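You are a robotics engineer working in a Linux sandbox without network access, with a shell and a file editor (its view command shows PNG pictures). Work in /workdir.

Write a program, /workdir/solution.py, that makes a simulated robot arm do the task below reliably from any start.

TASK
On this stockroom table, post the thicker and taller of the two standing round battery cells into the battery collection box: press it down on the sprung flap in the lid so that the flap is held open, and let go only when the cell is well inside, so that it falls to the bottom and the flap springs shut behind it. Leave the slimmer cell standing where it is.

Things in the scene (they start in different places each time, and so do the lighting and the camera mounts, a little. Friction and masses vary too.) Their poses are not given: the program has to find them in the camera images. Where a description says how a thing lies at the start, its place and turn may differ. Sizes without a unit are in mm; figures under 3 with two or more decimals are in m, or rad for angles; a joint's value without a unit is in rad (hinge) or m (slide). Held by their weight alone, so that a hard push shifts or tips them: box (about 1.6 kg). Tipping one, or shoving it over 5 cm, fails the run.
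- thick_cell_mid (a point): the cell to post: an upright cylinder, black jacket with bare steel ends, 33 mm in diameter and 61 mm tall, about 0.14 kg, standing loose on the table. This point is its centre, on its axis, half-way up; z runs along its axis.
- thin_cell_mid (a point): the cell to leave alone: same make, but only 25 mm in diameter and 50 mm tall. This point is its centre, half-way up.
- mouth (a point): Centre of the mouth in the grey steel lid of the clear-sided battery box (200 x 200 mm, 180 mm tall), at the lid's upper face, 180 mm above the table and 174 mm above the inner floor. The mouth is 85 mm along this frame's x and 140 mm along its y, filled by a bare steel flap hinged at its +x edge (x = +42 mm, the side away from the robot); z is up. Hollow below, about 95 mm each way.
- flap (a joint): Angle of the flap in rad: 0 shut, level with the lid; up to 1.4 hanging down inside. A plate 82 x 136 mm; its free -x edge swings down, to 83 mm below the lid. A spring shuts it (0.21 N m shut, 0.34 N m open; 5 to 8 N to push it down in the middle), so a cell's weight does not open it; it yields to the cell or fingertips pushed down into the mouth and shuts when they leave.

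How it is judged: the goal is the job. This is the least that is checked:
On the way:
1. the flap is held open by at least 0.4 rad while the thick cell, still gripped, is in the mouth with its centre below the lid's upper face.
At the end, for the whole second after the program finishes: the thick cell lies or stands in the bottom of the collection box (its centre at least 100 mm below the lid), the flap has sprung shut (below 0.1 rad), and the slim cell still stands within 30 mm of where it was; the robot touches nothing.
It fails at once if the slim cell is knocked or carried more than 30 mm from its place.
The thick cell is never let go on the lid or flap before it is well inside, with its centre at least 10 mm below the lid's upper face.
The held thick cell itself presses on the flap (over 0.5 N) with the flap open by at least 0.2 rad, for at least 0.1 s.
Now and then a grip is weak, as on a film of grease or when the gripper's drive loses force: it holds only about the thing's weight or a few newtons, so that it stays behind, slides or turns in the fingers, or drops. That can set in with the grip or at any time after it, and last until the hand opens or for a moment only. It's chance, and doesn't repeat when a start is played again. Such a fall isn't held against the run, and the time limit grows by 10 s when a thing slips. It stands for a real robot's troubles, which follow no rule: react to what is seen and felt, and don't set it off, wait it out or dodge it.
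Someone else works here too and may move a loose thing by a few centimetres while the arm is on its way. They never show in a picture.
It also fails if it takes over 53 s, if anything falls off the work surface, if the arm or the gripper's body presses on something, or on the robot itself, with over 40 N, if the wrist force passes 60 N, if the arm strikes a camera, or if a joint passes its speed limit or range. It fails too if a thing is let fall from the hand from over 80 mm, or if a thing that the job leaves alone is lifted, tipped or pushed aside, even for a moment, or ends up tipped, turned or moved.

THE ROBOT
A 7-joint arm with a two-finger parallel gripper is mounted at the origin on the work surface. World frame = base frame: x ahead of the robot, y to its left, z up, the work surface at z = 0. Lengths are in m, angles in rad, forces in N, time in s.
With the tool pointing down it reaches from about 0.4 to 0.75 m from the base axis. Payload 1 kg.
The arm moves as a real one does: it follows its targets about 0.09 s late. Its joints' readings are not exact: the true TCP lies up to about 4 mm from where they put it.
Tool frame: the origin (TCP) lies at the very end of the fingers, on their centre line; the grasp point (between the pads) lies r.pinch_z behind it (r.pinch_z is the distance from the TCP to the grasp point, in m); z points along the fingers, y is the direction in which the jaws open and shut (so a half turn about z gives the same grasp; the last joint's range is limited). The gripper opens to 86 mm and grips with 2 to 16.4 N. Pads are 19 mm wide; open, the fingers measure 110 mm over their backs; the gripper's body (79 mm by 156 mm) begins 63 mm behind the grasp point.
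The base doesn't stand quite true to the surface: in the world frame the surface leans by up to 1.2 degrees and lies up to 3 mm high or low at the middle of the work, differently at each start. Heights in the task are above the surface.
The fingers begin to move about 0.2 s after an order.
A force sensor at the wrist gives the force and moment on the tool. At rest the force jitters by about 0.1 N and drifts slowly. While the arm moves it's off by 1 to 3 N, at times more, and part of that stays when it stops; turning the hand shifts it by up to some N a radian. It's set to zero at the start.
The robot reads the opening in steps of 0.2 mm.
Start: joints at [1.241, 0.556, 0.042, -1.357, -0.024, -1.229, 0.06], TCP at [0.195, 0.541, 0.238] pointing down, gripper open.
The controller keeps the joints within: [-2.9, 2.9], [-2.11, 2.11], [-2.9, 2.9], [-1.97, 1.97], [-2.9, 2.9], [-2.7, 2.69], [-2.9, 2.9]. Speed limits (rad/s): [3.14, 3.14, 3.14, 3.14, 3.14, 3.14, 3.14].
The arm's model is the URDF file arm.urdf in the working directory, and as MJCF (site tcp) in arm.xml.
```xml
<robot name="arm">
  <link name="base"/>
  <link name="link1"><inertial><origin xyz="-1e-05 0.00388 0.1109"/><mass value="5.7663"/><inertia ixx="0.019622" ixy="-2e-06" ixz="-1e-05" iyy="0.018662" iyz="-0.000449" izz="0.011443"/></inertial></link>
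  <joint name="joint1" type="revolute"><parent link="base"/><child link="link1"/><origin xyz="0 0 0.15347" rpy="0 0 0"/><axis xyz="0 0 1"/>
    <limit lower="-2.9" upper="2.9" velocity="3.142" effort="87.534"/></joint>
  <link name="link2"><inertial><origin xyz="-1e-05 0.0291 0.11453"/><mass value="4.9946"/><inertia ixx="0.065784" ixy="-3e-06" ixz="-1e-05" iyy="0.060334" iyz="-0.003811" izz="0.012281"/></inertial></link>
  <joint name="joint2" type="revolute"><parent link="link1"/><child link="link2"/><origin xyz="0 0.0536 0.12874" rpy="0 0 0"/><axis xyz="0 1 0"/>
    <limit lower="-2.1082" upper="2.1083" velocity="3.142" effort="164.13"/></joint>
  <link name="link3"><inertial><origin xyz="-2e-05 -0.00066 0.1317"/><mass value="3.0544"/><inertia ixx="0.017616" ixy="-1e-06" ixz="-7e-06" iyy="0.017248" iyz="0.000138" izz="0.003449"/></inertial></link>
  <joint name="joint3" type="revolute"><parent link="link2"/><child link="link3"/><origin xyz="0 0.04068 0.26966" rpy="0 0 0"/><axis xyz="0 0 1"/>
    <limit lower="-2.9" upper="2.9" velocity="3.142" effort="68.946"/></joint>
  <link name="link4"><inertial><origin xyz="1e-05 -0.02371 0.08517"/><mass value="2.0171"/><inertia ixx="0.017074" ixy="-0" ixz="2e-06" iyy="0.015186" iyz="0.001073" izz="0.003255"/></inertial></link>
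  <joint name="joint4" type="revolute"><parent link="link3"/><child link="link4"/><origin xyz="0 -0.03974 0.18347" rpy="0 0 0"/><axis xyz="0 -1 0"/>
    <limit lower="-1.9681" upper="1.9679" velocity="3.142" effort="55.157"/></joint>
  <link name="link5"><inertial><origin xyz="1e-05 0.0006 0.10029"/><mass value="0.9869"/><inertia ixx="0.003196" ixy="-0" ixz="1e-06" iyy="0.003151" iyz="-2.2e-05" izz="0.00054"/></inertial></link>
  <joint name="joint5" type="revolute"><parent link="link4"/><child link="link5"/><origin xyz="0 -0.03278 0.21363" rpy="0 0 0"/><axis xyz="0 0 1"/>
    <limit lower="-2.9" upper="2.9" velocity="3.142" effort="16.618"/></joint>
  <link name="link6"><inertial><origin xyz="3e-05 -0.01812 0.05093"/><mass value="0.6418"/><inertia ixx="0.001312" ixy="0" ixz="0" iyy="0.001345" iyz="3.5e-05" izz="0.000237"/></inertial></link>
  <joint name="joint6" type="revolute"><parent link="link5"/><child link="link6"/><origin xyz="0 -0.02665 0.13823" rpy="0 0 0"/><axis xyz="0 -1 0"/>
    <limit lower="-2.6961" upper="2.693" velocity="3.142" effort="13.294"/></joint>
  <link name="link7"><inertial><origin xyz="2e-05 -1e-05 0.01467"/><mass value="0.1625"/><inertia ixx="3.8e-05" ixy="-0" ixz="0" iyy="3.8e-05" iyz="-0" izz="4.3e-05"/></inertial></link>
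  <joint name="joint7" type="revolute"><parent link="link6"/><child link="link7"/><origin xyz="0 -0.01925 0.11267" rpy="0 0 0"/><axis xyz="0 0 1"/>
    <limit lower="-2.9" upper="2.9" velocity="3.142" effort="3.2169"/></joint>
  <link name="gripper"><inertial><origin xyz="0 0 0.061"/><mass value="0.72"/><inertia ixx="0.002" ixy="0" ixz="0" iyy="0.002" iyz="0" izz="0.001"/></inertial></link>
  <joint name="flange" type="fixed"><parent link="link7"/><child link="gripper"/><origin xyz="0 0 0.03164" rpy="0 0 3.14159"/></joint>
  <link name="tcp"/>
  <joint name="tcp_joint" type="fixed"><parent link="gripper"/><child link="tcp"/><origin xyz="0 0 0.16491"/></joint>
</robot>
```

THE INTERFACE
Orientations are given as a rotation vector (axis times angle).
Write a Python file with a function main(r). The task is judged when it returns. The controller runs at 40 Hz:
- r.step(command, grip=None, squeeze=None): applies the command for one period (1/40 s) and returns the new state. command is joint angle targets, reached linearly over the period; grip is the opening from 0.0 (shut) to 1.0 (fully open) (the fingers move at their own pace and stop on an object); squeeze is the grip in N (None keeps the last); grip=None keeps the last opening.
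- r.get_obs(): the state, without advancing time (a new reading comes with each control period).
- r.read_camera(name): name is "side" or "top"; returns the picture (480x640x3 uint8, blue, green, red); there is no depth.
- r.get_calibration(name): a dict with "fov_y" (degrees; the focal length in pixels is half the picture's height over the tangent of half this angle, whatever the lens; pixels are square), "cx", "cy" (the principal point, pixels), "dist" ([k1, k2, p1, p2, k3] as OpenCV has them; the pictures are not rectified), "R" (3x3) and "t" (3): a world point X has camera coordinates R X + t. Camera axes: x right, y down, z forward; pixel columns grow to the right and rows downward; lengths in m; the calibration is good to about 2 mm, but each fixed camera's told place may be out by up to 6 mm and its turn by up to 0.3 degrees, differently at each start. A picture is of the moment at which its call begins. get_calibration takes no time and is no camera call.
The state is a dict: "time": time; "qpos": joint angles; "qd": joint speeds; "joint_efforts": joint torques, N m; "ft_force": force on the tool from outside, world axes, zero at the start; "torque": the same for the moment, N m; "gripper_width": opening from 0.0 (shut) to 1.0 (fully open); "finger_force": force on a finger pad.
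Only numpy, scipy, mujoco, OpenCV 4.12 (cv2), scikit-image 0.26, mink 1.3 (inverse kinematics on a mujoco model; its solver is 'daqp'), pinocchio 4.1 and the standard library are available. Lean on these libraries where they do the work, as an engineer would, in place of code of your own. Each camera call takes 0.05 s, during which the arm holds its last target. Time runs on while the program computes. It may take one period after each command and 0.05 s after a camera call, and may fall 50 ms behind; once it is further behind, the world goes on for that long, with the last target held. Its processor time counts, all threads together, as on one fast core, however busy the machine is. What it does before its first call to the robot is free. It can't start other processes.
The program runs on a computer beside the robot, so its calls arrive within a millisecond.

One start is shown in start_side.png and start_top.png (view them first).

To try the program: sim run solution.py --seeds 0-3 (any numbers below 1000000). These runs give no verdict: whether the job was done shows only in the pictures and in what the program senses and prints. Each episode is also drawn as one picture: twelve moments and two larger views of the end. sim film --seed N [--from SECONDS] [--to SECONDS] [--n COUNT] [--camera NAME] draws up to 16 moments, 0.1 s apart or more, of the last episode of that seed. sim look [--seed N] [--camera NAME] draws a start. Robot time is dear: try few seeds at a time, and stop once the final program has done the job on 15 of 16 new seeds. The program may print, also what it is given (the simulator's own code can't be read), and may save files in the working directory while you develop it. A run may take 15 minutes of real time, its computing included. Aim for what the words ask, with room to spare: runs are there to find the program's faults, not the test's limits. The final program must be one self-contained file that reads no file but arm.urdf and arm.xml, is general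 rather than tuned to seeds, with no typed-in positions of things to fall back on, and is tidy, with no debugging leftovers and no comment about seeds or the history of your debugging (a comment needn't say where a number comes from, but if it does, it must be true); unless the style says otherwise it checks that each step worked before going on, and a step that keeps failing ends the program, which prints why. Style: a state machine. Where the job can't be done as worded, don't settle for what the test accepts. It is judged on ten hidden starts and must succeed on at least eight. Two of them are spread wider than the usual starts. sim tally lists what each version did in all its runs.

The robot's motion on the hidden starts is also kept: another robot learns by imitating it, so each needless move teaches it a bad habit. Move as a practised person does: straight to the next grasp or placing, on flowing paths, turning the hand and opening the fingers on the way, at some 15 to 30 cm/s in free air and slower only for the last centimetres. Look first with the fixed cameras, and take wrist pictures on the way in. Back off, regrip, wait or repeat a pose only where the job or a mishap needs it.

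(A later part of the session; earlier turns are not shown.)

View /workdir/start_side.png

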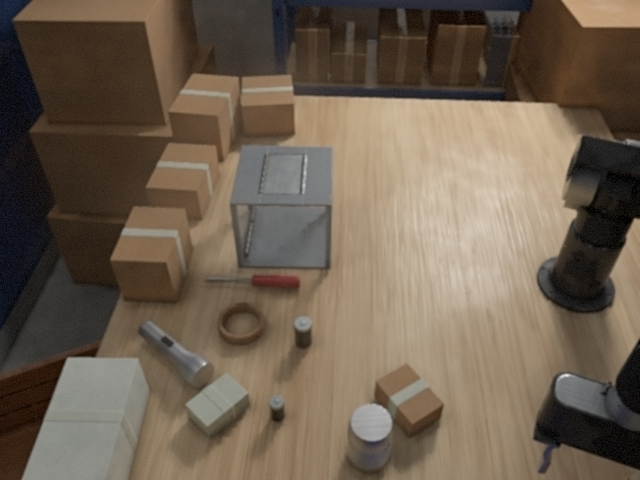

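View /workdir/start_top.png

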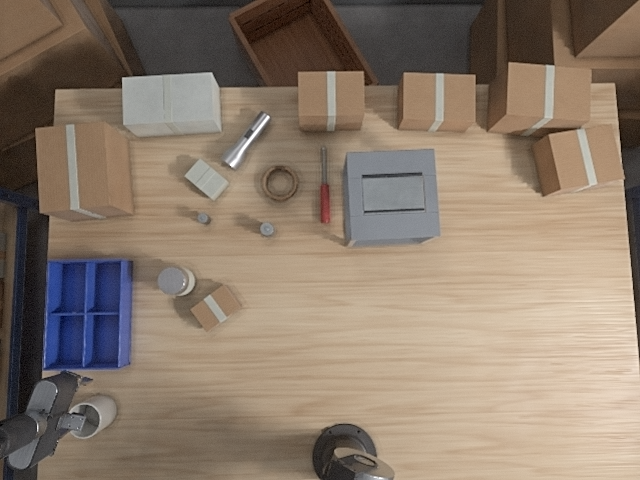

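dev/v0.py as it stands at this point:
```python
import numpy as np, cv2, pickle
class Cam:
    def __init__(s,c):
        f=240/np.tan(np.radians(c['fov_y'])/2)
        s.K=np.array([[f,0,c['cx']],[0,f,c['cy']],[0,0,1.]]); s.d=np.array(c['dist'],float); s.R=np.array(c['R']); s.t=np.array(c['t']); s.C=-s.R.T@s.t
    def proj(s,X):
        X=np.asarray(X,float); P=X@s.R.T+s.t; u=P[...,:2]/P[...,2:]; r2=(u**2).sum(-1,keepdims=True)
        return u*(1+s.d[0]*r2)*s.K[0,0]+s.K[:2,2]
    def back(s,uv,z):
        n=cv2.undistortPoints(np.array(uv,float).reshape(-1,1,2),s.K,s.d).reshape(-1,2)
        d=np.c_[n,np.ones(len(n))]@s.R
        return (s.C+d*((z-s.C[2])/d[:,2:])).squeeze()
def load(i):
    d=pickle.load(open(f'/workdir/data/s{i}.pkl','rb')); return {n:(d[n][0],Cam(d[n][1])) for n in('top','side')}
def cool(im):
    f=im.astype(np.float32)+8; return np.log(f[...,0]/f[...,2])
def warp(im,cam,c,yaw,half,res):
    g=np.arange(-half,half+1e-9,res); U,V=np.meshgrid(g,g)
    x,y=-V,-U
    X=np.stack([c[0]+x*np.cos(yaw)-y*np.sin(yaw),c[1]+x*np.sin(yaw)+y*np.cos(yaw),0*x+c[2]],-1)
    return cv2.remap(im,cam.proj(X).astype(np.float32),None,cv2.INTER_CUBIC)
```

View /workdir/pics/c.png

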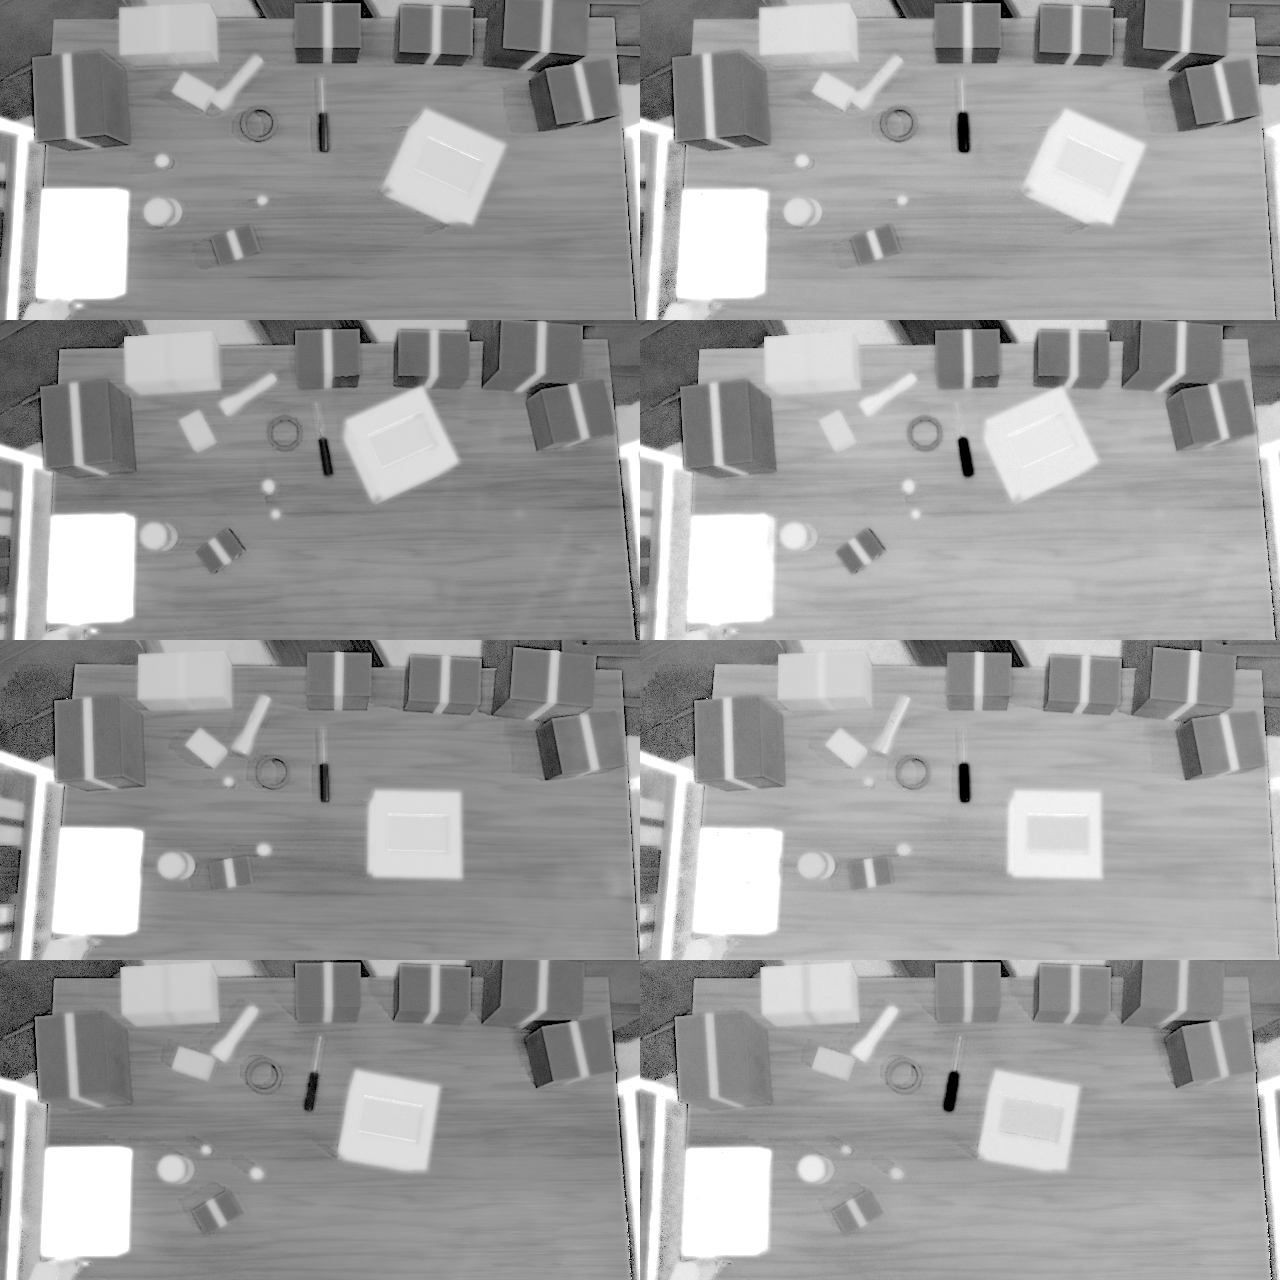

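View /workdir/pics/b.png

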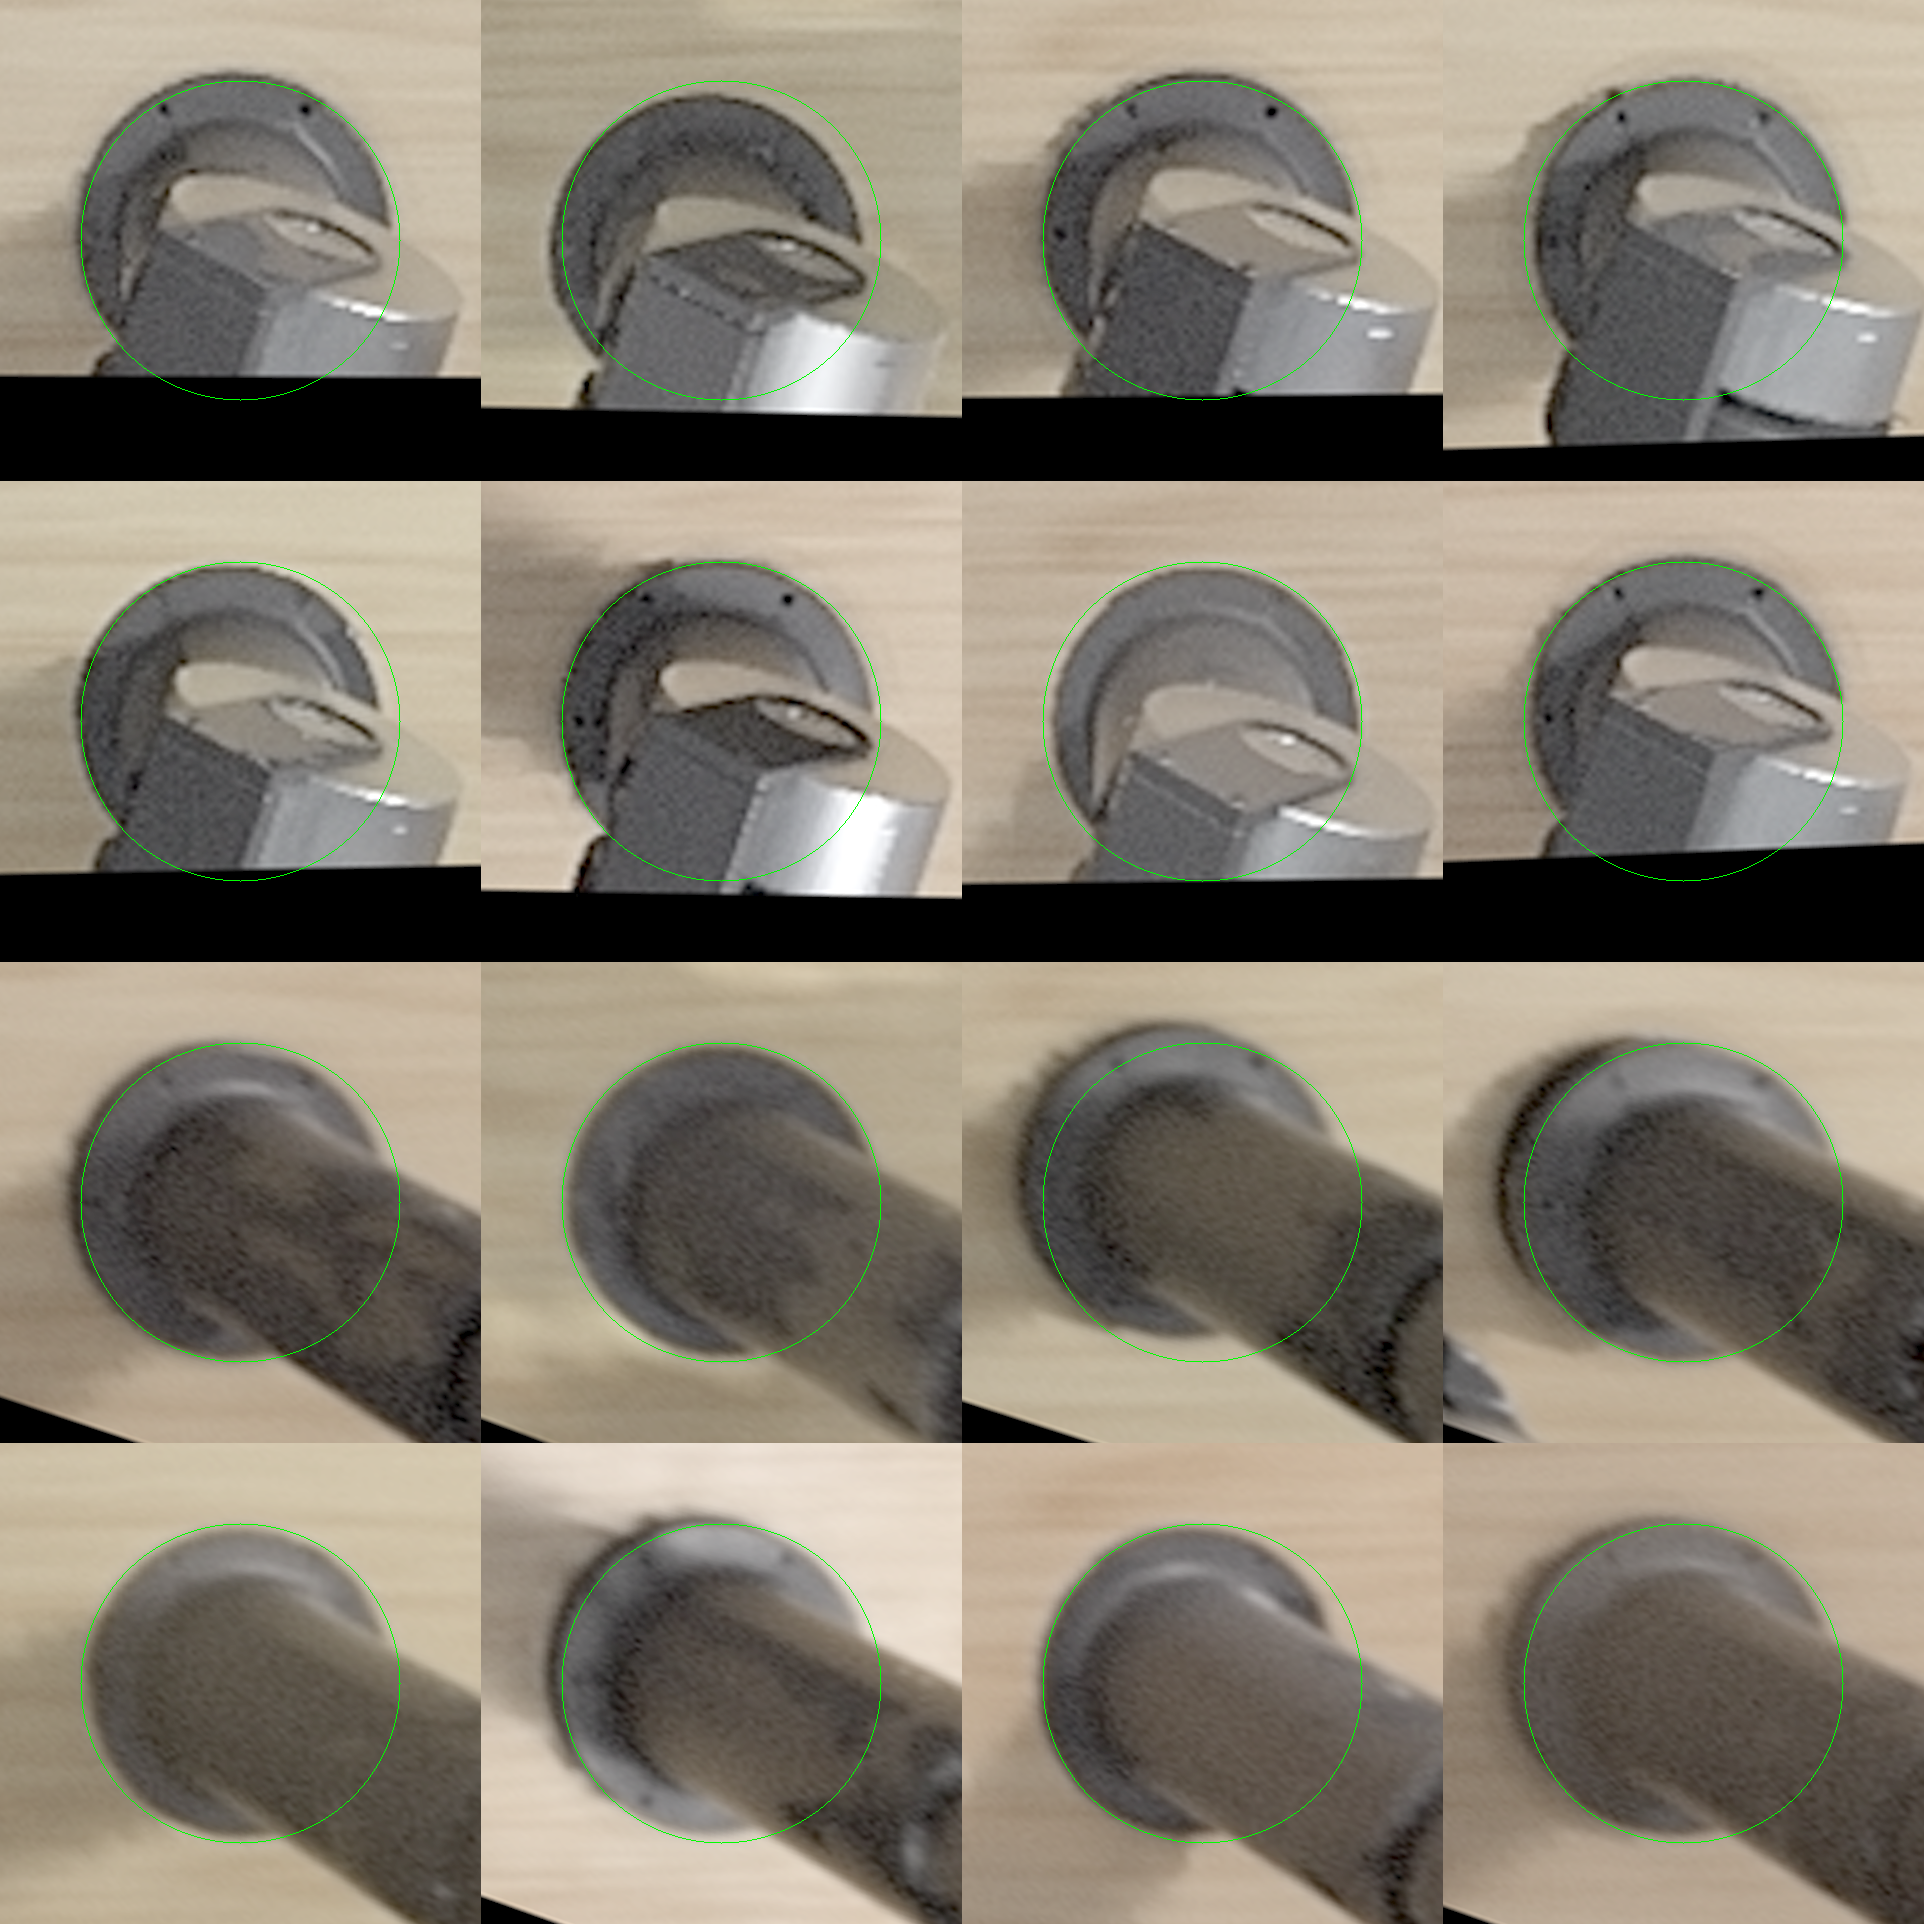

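```bash
cd /workdir; cat > dev/v1.py <<'E'
from v0 import *
from scipy.optimize import minimize
def samp(f,uv):
    sh=uv.shape[:-1]; m=uv.reshape(-1,sh[-1],2).astype(np.float32)
    return cv2.remap(f,m,None,cv2.INTER_LINEAR,borderMode=cv2.BORDER_REPLICATE).reshape(sh)
def place(P,x,y,a):
    x,y,a=[np.asarray(v)[...,None] for v in (x,y,a)]
    return np.stack([x+P[:,0]*np.cos(a)-P[:,1]*np.sin(a),y+P[:,0]*np.sin(a)+P[:,1]*np.cos(a),0*x+P[:,2]],-1)
def box_top(im,cam):
    c=cool(im); wood=np.median(c[200:400,150:600])
    m=((c>wood+0.25)&(c<0.4)).astype(np.uint8)
    m=cv2.morphologyEx(m,cv2.MORPH_OPEN,cv2.getStructuringElement(cv2.MORPH_ELLIPSE,(71,71)))
    n,lab,st,ce=cv2.connectedComponentsWithStats(m)
    cs=[cam.back(ce[i],.18) for i in range(1,n)]
    p=min(cs,key=lambda p:abs(np.hypot(*p[:2])-.55)+(p[0]>.8))
    L=cv2.GaussianBlur(np.log(im.mean(2).astype(np.float32)+10),(0,0),.8)
    ys=np.linspace(-.06,.06,9)
    line=lambda x:np.c_[x+0*ys,ys,0*ys+.18]
    P=np.vstack([line(x) for x in (.044,.034,.054,-.035,-.027,-.047)]); W=np.repeat([-2,1,1,-2,1,1],9)
    s=np.linspace(-.08,.08,9)
    sq=lambda h:np.vstack([np.c_[h+0*s,s,0*s+.18],np.c_[-h+0*s,s,0*s+.18],np.c_[s,h+0*s,0*s+.18],np.c_[s,-h+0*s,0*s+.18]])
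    def sc(x,y,a): return samp(L,cam.proj(place(P,x,y,a))[None])[0]@W/18+ (samp(c,cam.proj(place(sq(.097),x,y,a))[None])[0]-samp(c,cam.proj(place(sq(.103),x,y,a))[None])[0]).mean(-1)*4
    X,Y,A=[v.ravel() for v in np.meshgrid(p[0]+np.arange(-.024,.025,.003),p[1]+np.arange(-.03,.031,.003),np.arange(-.8,.8,.04))]
    k=np.argmax(sc(X,Y,A))
    X,Y,A=[v.ravel() for v in np.meshgrid(X[k]+np.arange(-.003,.0031,.0005),Y[k]+np.arange(-.004,.0041,.0005),A[k]+np.arange(-.04,.04,.005))]
    k=np.argmax(sc(X,Y,A)); return X[k],Y[k],A[k]
def cells_top(im,cam):
    c=cool(im); bg=cv2.medianBlur(np.clip((c+1)*128,0,255).astype(np.uint8),41)/128.-1
    d=cv2.GaussianBlur((c-bg).astype(np.float32),(0,0),1)
    n,lab,st,ce=cv2.connectedComponentsWithStats((d>.2).astype(np.uint8))
    out=[]
    for i in range(1,n):
        p=cam.back(ce[i],.058)
        if 30<st[i,4]<260 and max(st[i,2:4])<20 and .3<np.hypot(*p[:2])<.78 and .25<p[0]<.66 and 0<p[1]<.48: out.append((st[i,4],p))
    return sorted(out,key=lambda a:-a[0])
if __name__=='__main__':
    T=[];S=[]
    for i in range(16):
        d=load(i); x,y,a=box_top(*d['top']); print(i,np.round([x,y,a],3),[(int(n),p[:2].round(3).tolist()) for n,p in cells_top(*d['top'])])
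        T.append(warp(*d['top'],(x,y,.18),a,.12,.0005)); S.append(warp(*d['side'],(x,y,.18),a,.12,.0005))
    m=np.mean(T,0).astype(np.uint8)
    cv2.imwrite('/workdir/pics/lid.png',np.vstack([np.hstack([m]+T[:3]),np.hstack(S[:4]),np.hstack(S[4:8])]))
    print('x prof',[(round(120-k*.5),int(v)) for k,v in enumerate(m[160:320].mean((1,2))) if k%2==0 and (130<k<180 or 290<k<345)])
    print('y prof',[(round(120-k*.5),int(v)) for k,v in enumerate(m[190:290].mean((0,2))) if k%2==0 and (85<k<120 or 360<k<395)])
E
cd dev; python3 v1.py
```

View /workdir/pics/lid.png

```text
0 [ 0.532 -0.243 -0.445] [(109, [0.567, 0.433]), (55, [0.467, 0.183])]
1 [ 0.63  -0.136  0.41 ] [(114, [0.548, 0.183]), (49, [0.477, 0.166])]
2 [ 0.606 -0.26  -0.375] [(114, [0.534, 0.414]), (38, [0.473, 0.183])]
3 [ 0.515 -0.342 -0.18 ] [(107, [0.465, 0.285]), (52, [0.431, 0.144])]
4 [ 0.477 -0.155 -0.015] [(131, [0.442, 0.204]), (41, [0.614, 0.3])]
5 [ 0.534 -0.114 -0.2  ] [(105, [0.422, 0.2]), (55, [0.483, 0.325])]
6 [ 0.632 -0.156 -0.12 ] [(124, [0.603, 0.107]), (65, [0.657, 0.375])]
7 [ 0.562 -0.094 -0.245] [(121, [0.501, 0.249]), (116, [0.5, 0.009]), (63, [0.462, 0.115])]
8 [ 0.64  -0.114  0.26 ] [(153, [0.552, 0.211]), (72, [0.533, 0.317])]
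9 [ 0.52  -0.254  0.25 ] [(91, [0.406, 0.27]), (46, [0.479, 0.248])]
10 [ 0.631 -0.185 -0.33 ] [(103, [0.469, 0.278]), (87, [0.411, 0.447]), (38, [0.415, 0.106])]
11 [ 0.391 -0.303 -0.415] [(92, [0.364, 0.251]), (47, [0.583, 0.346])]
12 [ 0.419 -0.064 -0.295] [(114, [0.503, 0.359]), (78, [0.36, 0.042]), (34, [0.361, 0.146])]
13 [ 0.633 -0.184 -0.215] [(107, [0.56, 0.242]), (39, [0.438, 0.198])]
14 [ 0.53  -0.374 -0.305] [(94, [0.418, 0.122]), (52, [0.525, 0.284]), (37, [0.64, 0.305]), (36, [0.394, 0.449])]
15 [ 0.53  -0.296 -0.405] [(95, [0.437, 0.111]), (54, [0.582, 0.332])]
x prof [(54, 155), (53, 156), (52, 157), (51, 158), (50, 159), (49, 156), (48, 146), (47, 127), (46, 106), (45, 93), (44, 96), (43, 110), (42, 128), (41, 143)]
y prof [(77, 139), (76, 139), (75, 140), (74, 140), (73, 139), (72, 140), (71, 140), (70, 139), (69, 134), (68, 129), (67, 129), (66, 136), (65, 145), (64, 153), (63, 157), (62, 159), (61, 159), (-61, 171), (-62, 171), (-63, 171), (-64, 172), (-65, 174), (-66, 178), (-67, 178), (-68, 172), (-69, 160), (-70, 145), (-71, 132), (-72, 128), (-73, 134), (-74, 143), (-75, 148), (-76, 149), (-77, 150)]
```

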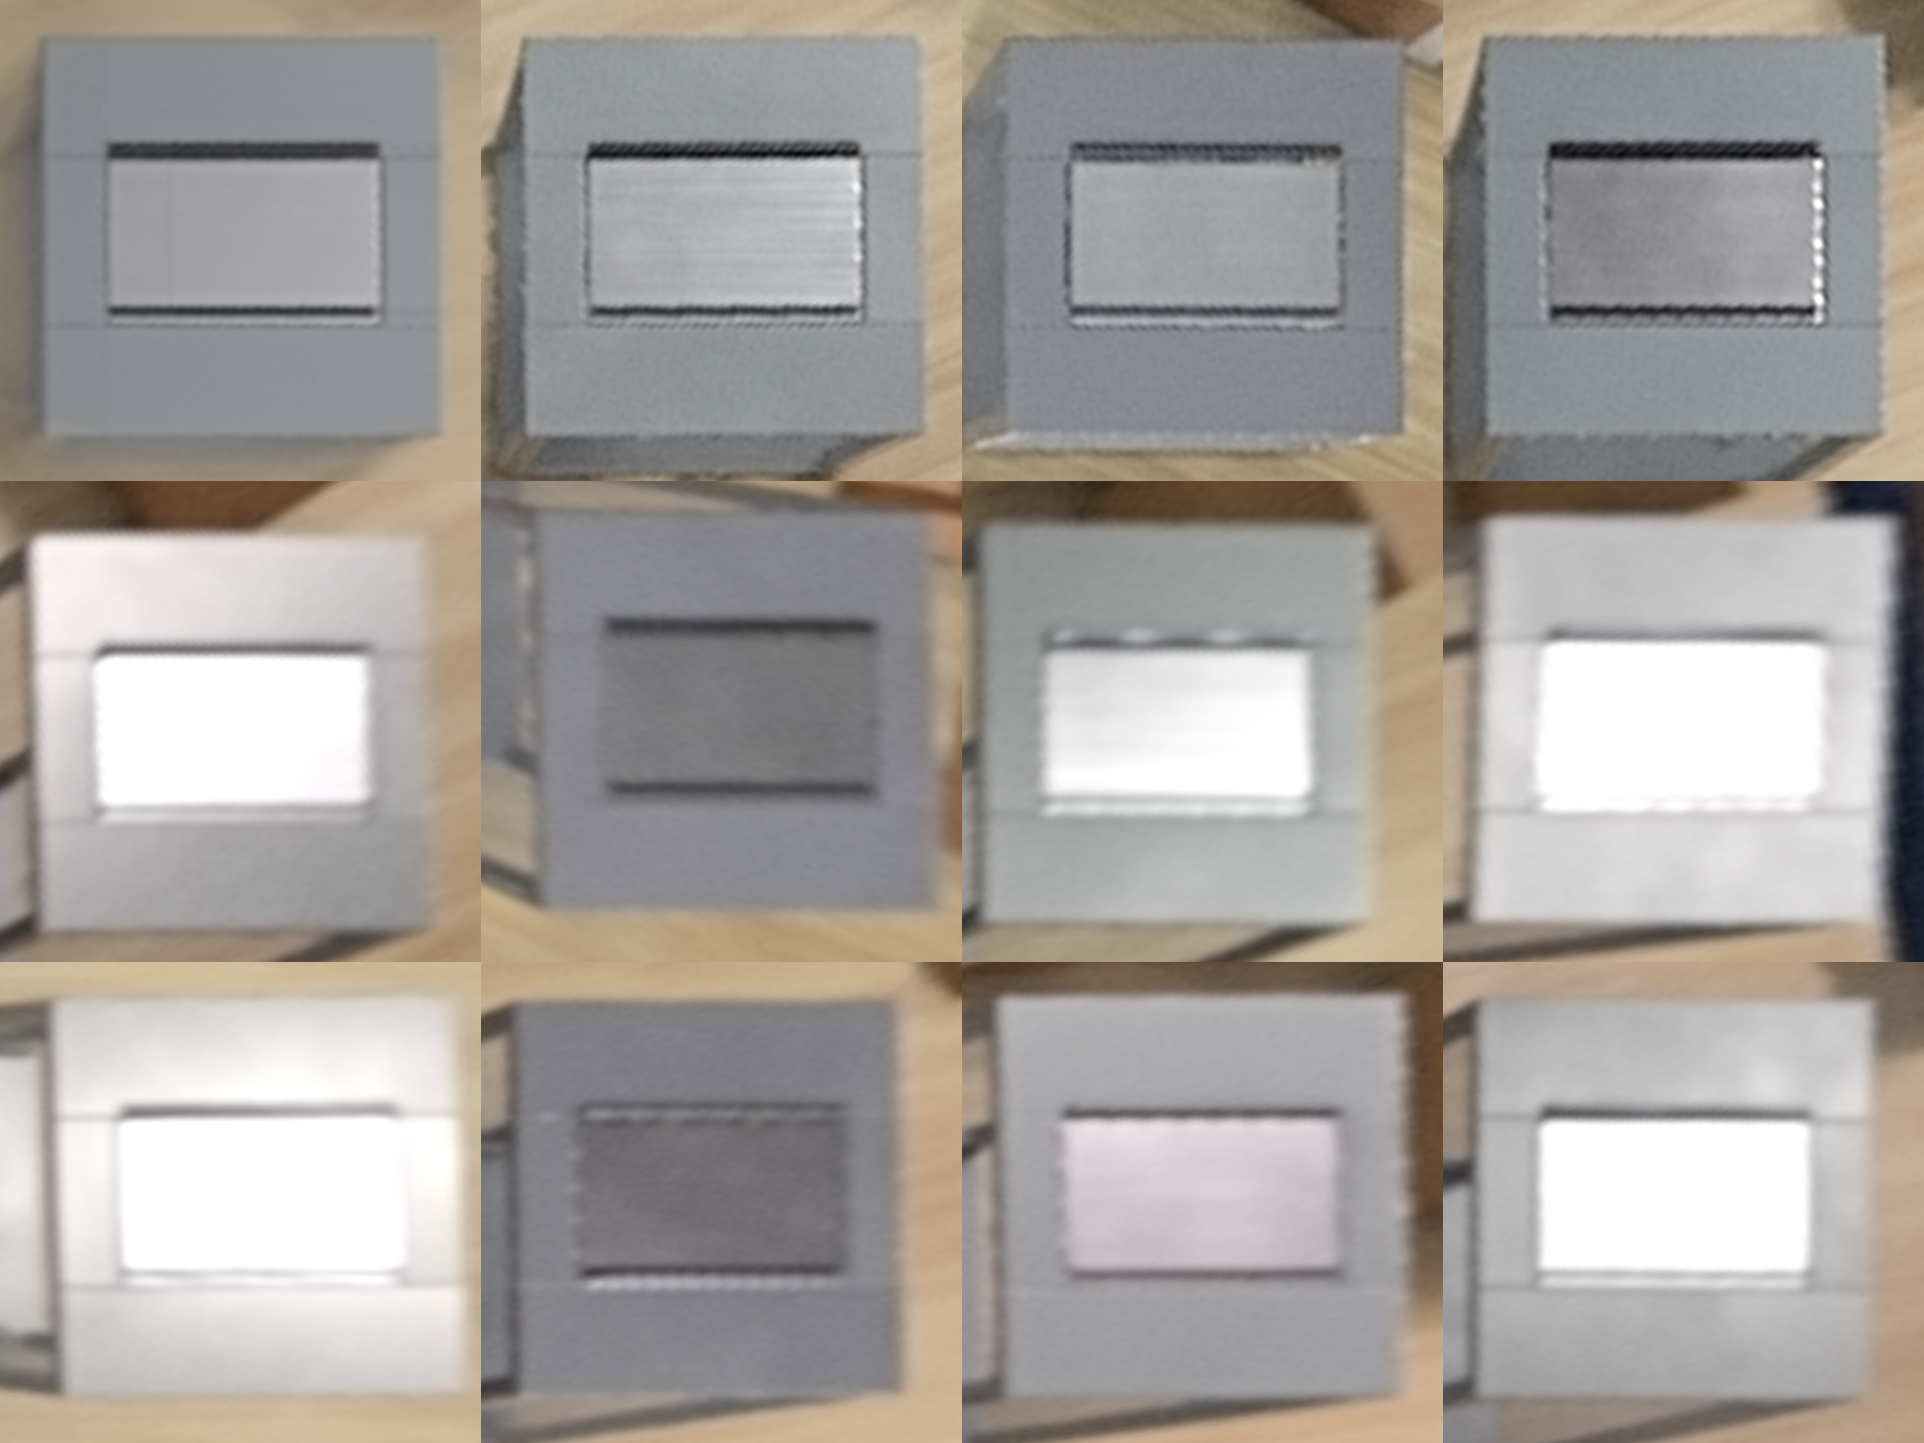

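```bash
cd /workdir; cat > explore.py <<'E'
import sys; sys.path.insert(0,'/workdir/dev')
from v1 import *
import mujoco, mink, pickle, time
m=mujoco.MjModel.from_xml_path('arm.xml'); cfg=mink.Configuration(m); dd=mujoco.MjData(m)
task=mink.FrameTask('tcp','site',1.,.5,lm_damping=1e-3); post=mink.PostureTask(m,1e-2)
def fk(q):
    dd.qpos[:]=q; mujoco.mj_kinematics(m,dd); return dd.site_xpos[0].copy(),dd.site_xmat[0].reshape(3,3).copy()
def rot(a): return np.array([[-np.cos(a),-np.sin(a),0],[-np.sin(a),np.cos(a),0],[0,0,-1.]])
def ik(p,R):
    task.set_target(mink.SE3.from_rotation_and_translation(mink.SO3.from_matrix(R),p))
    for _ in range(3):
        post.set_target(cfg.q); cfg.integrate_inplace(mink.solve_ik(cfg,[task,post],1.,'daqp',1e-6),1.)
    return cfg.q.copy()
def main(r):
    log=[];pics=[]
    o=r.get_obs(); cfg.update(o['qpos']); p,R=fk(o['qpos']); print(p,R.round(2))
    cal={n:r.get_calibration(n) for n in('top','side')}
    def snap():
        for n in('side','top'):
            o=r.get_obs(); pics.append((n,r.read_camera(n),o))
    snap(); top=Cam(cal['top'])
    bx,by,ba=box_top(pics[1][1],top); c=cells_top(pics[1][1],top)[0][1]
    a0=np.arctan2(-R[0,1],R[1,1]); print(a0,c,bx,by,ba)
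    flip=np.round(a0/np.pi)*np.pi
    S=dict(p=p,a=a0)
    def go(p1,a1,T,hold=.3,**k):
        p1=np.array(p1); n=int(T*40)
        for i in range(1,n+int(hold*40)+1):
            s=min(i/n,1); s=s**3*(10-15*s+6*s*s); pp=S['p']+s*(p1-S['p']); q=ik(pp,rot(S['a']+s*(a1-S['a'])))
            o=r.step(q,**k); log.append((pp,q,fk(o['qpos'])[0],o))
        S.update(p=p1,a=a1)
    go([c[0],c[1],.14],flip+np.pi/2,2.); snap()
    go([c[0],c[1],.14],flip+np.pi/4,.8); snap()
    go([c[0],c[1],.14],flip,.8); snap()
    go([c[0],c[1],.09],flip,.5,grip=.8); snap()
    go([c[0],c[1],.04],flip,.7); snap()
    go([c[0],c[1],.04],flip,.1,hold=1.,grip=0.,squeeze=16.4); snap()
    go([c[0],c[1],.25],flip,1.2); snap()
    x,y=bx-.01*np.cos(ba),by-.01*np.sin(ba)
    go([x,y,.25],flip+ba,2.2); snap()
    go([x,y,.17],flip+ba,1.6); snap()
    go([x,y,.12],flip+ba,1.6); snap()
    go([x,y,.12],flip+ba,.1,hold=1.,grip=.6); snap()
    go([x,y,.22],flip+ba,1.); snap()
    pickle.dump((cal,log,pics),open('data/ex.pkl','wb'))
E
sim run explore.py --seeds 7; sim tally
```

```text
seed 7: ran (20.53 s, 0.33 s of it while the program computed)
  peaks (forces smoothed over 0.04 s; joint_speed as a share of its limit): {'wrist_N': 6.83, 'joint_speed': 0.49}
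  printed:
    [0.1938765  0.54022285 0.2315352 ] [[ 0.34  0.94 -0.01]
     [ 0.94 -0.34 -0.01]
     [-0.01 -0.   -1.  ]]
    -1.91717945676346 [0.50091674 0.24883563 0.058     ] 0.561803686614605 -0.09415904342496256 -0.24499999999999955
seed 7 drawn, picture: /workdir/pics/film_17_7.png
1 run
version 1, probe.py: 16 runs, on seeds 0-15; peak wrist force 2 N, highest fall 0 mm, largest shift of a thing to be left alone 0 mm
version 2, explore.py: 1 runs, on seeds 7; peak wrist force 7 N, highest fall 56 mm, largest shift of a thing to be left alone 0 mm
The program as it stands hasn't run.
```

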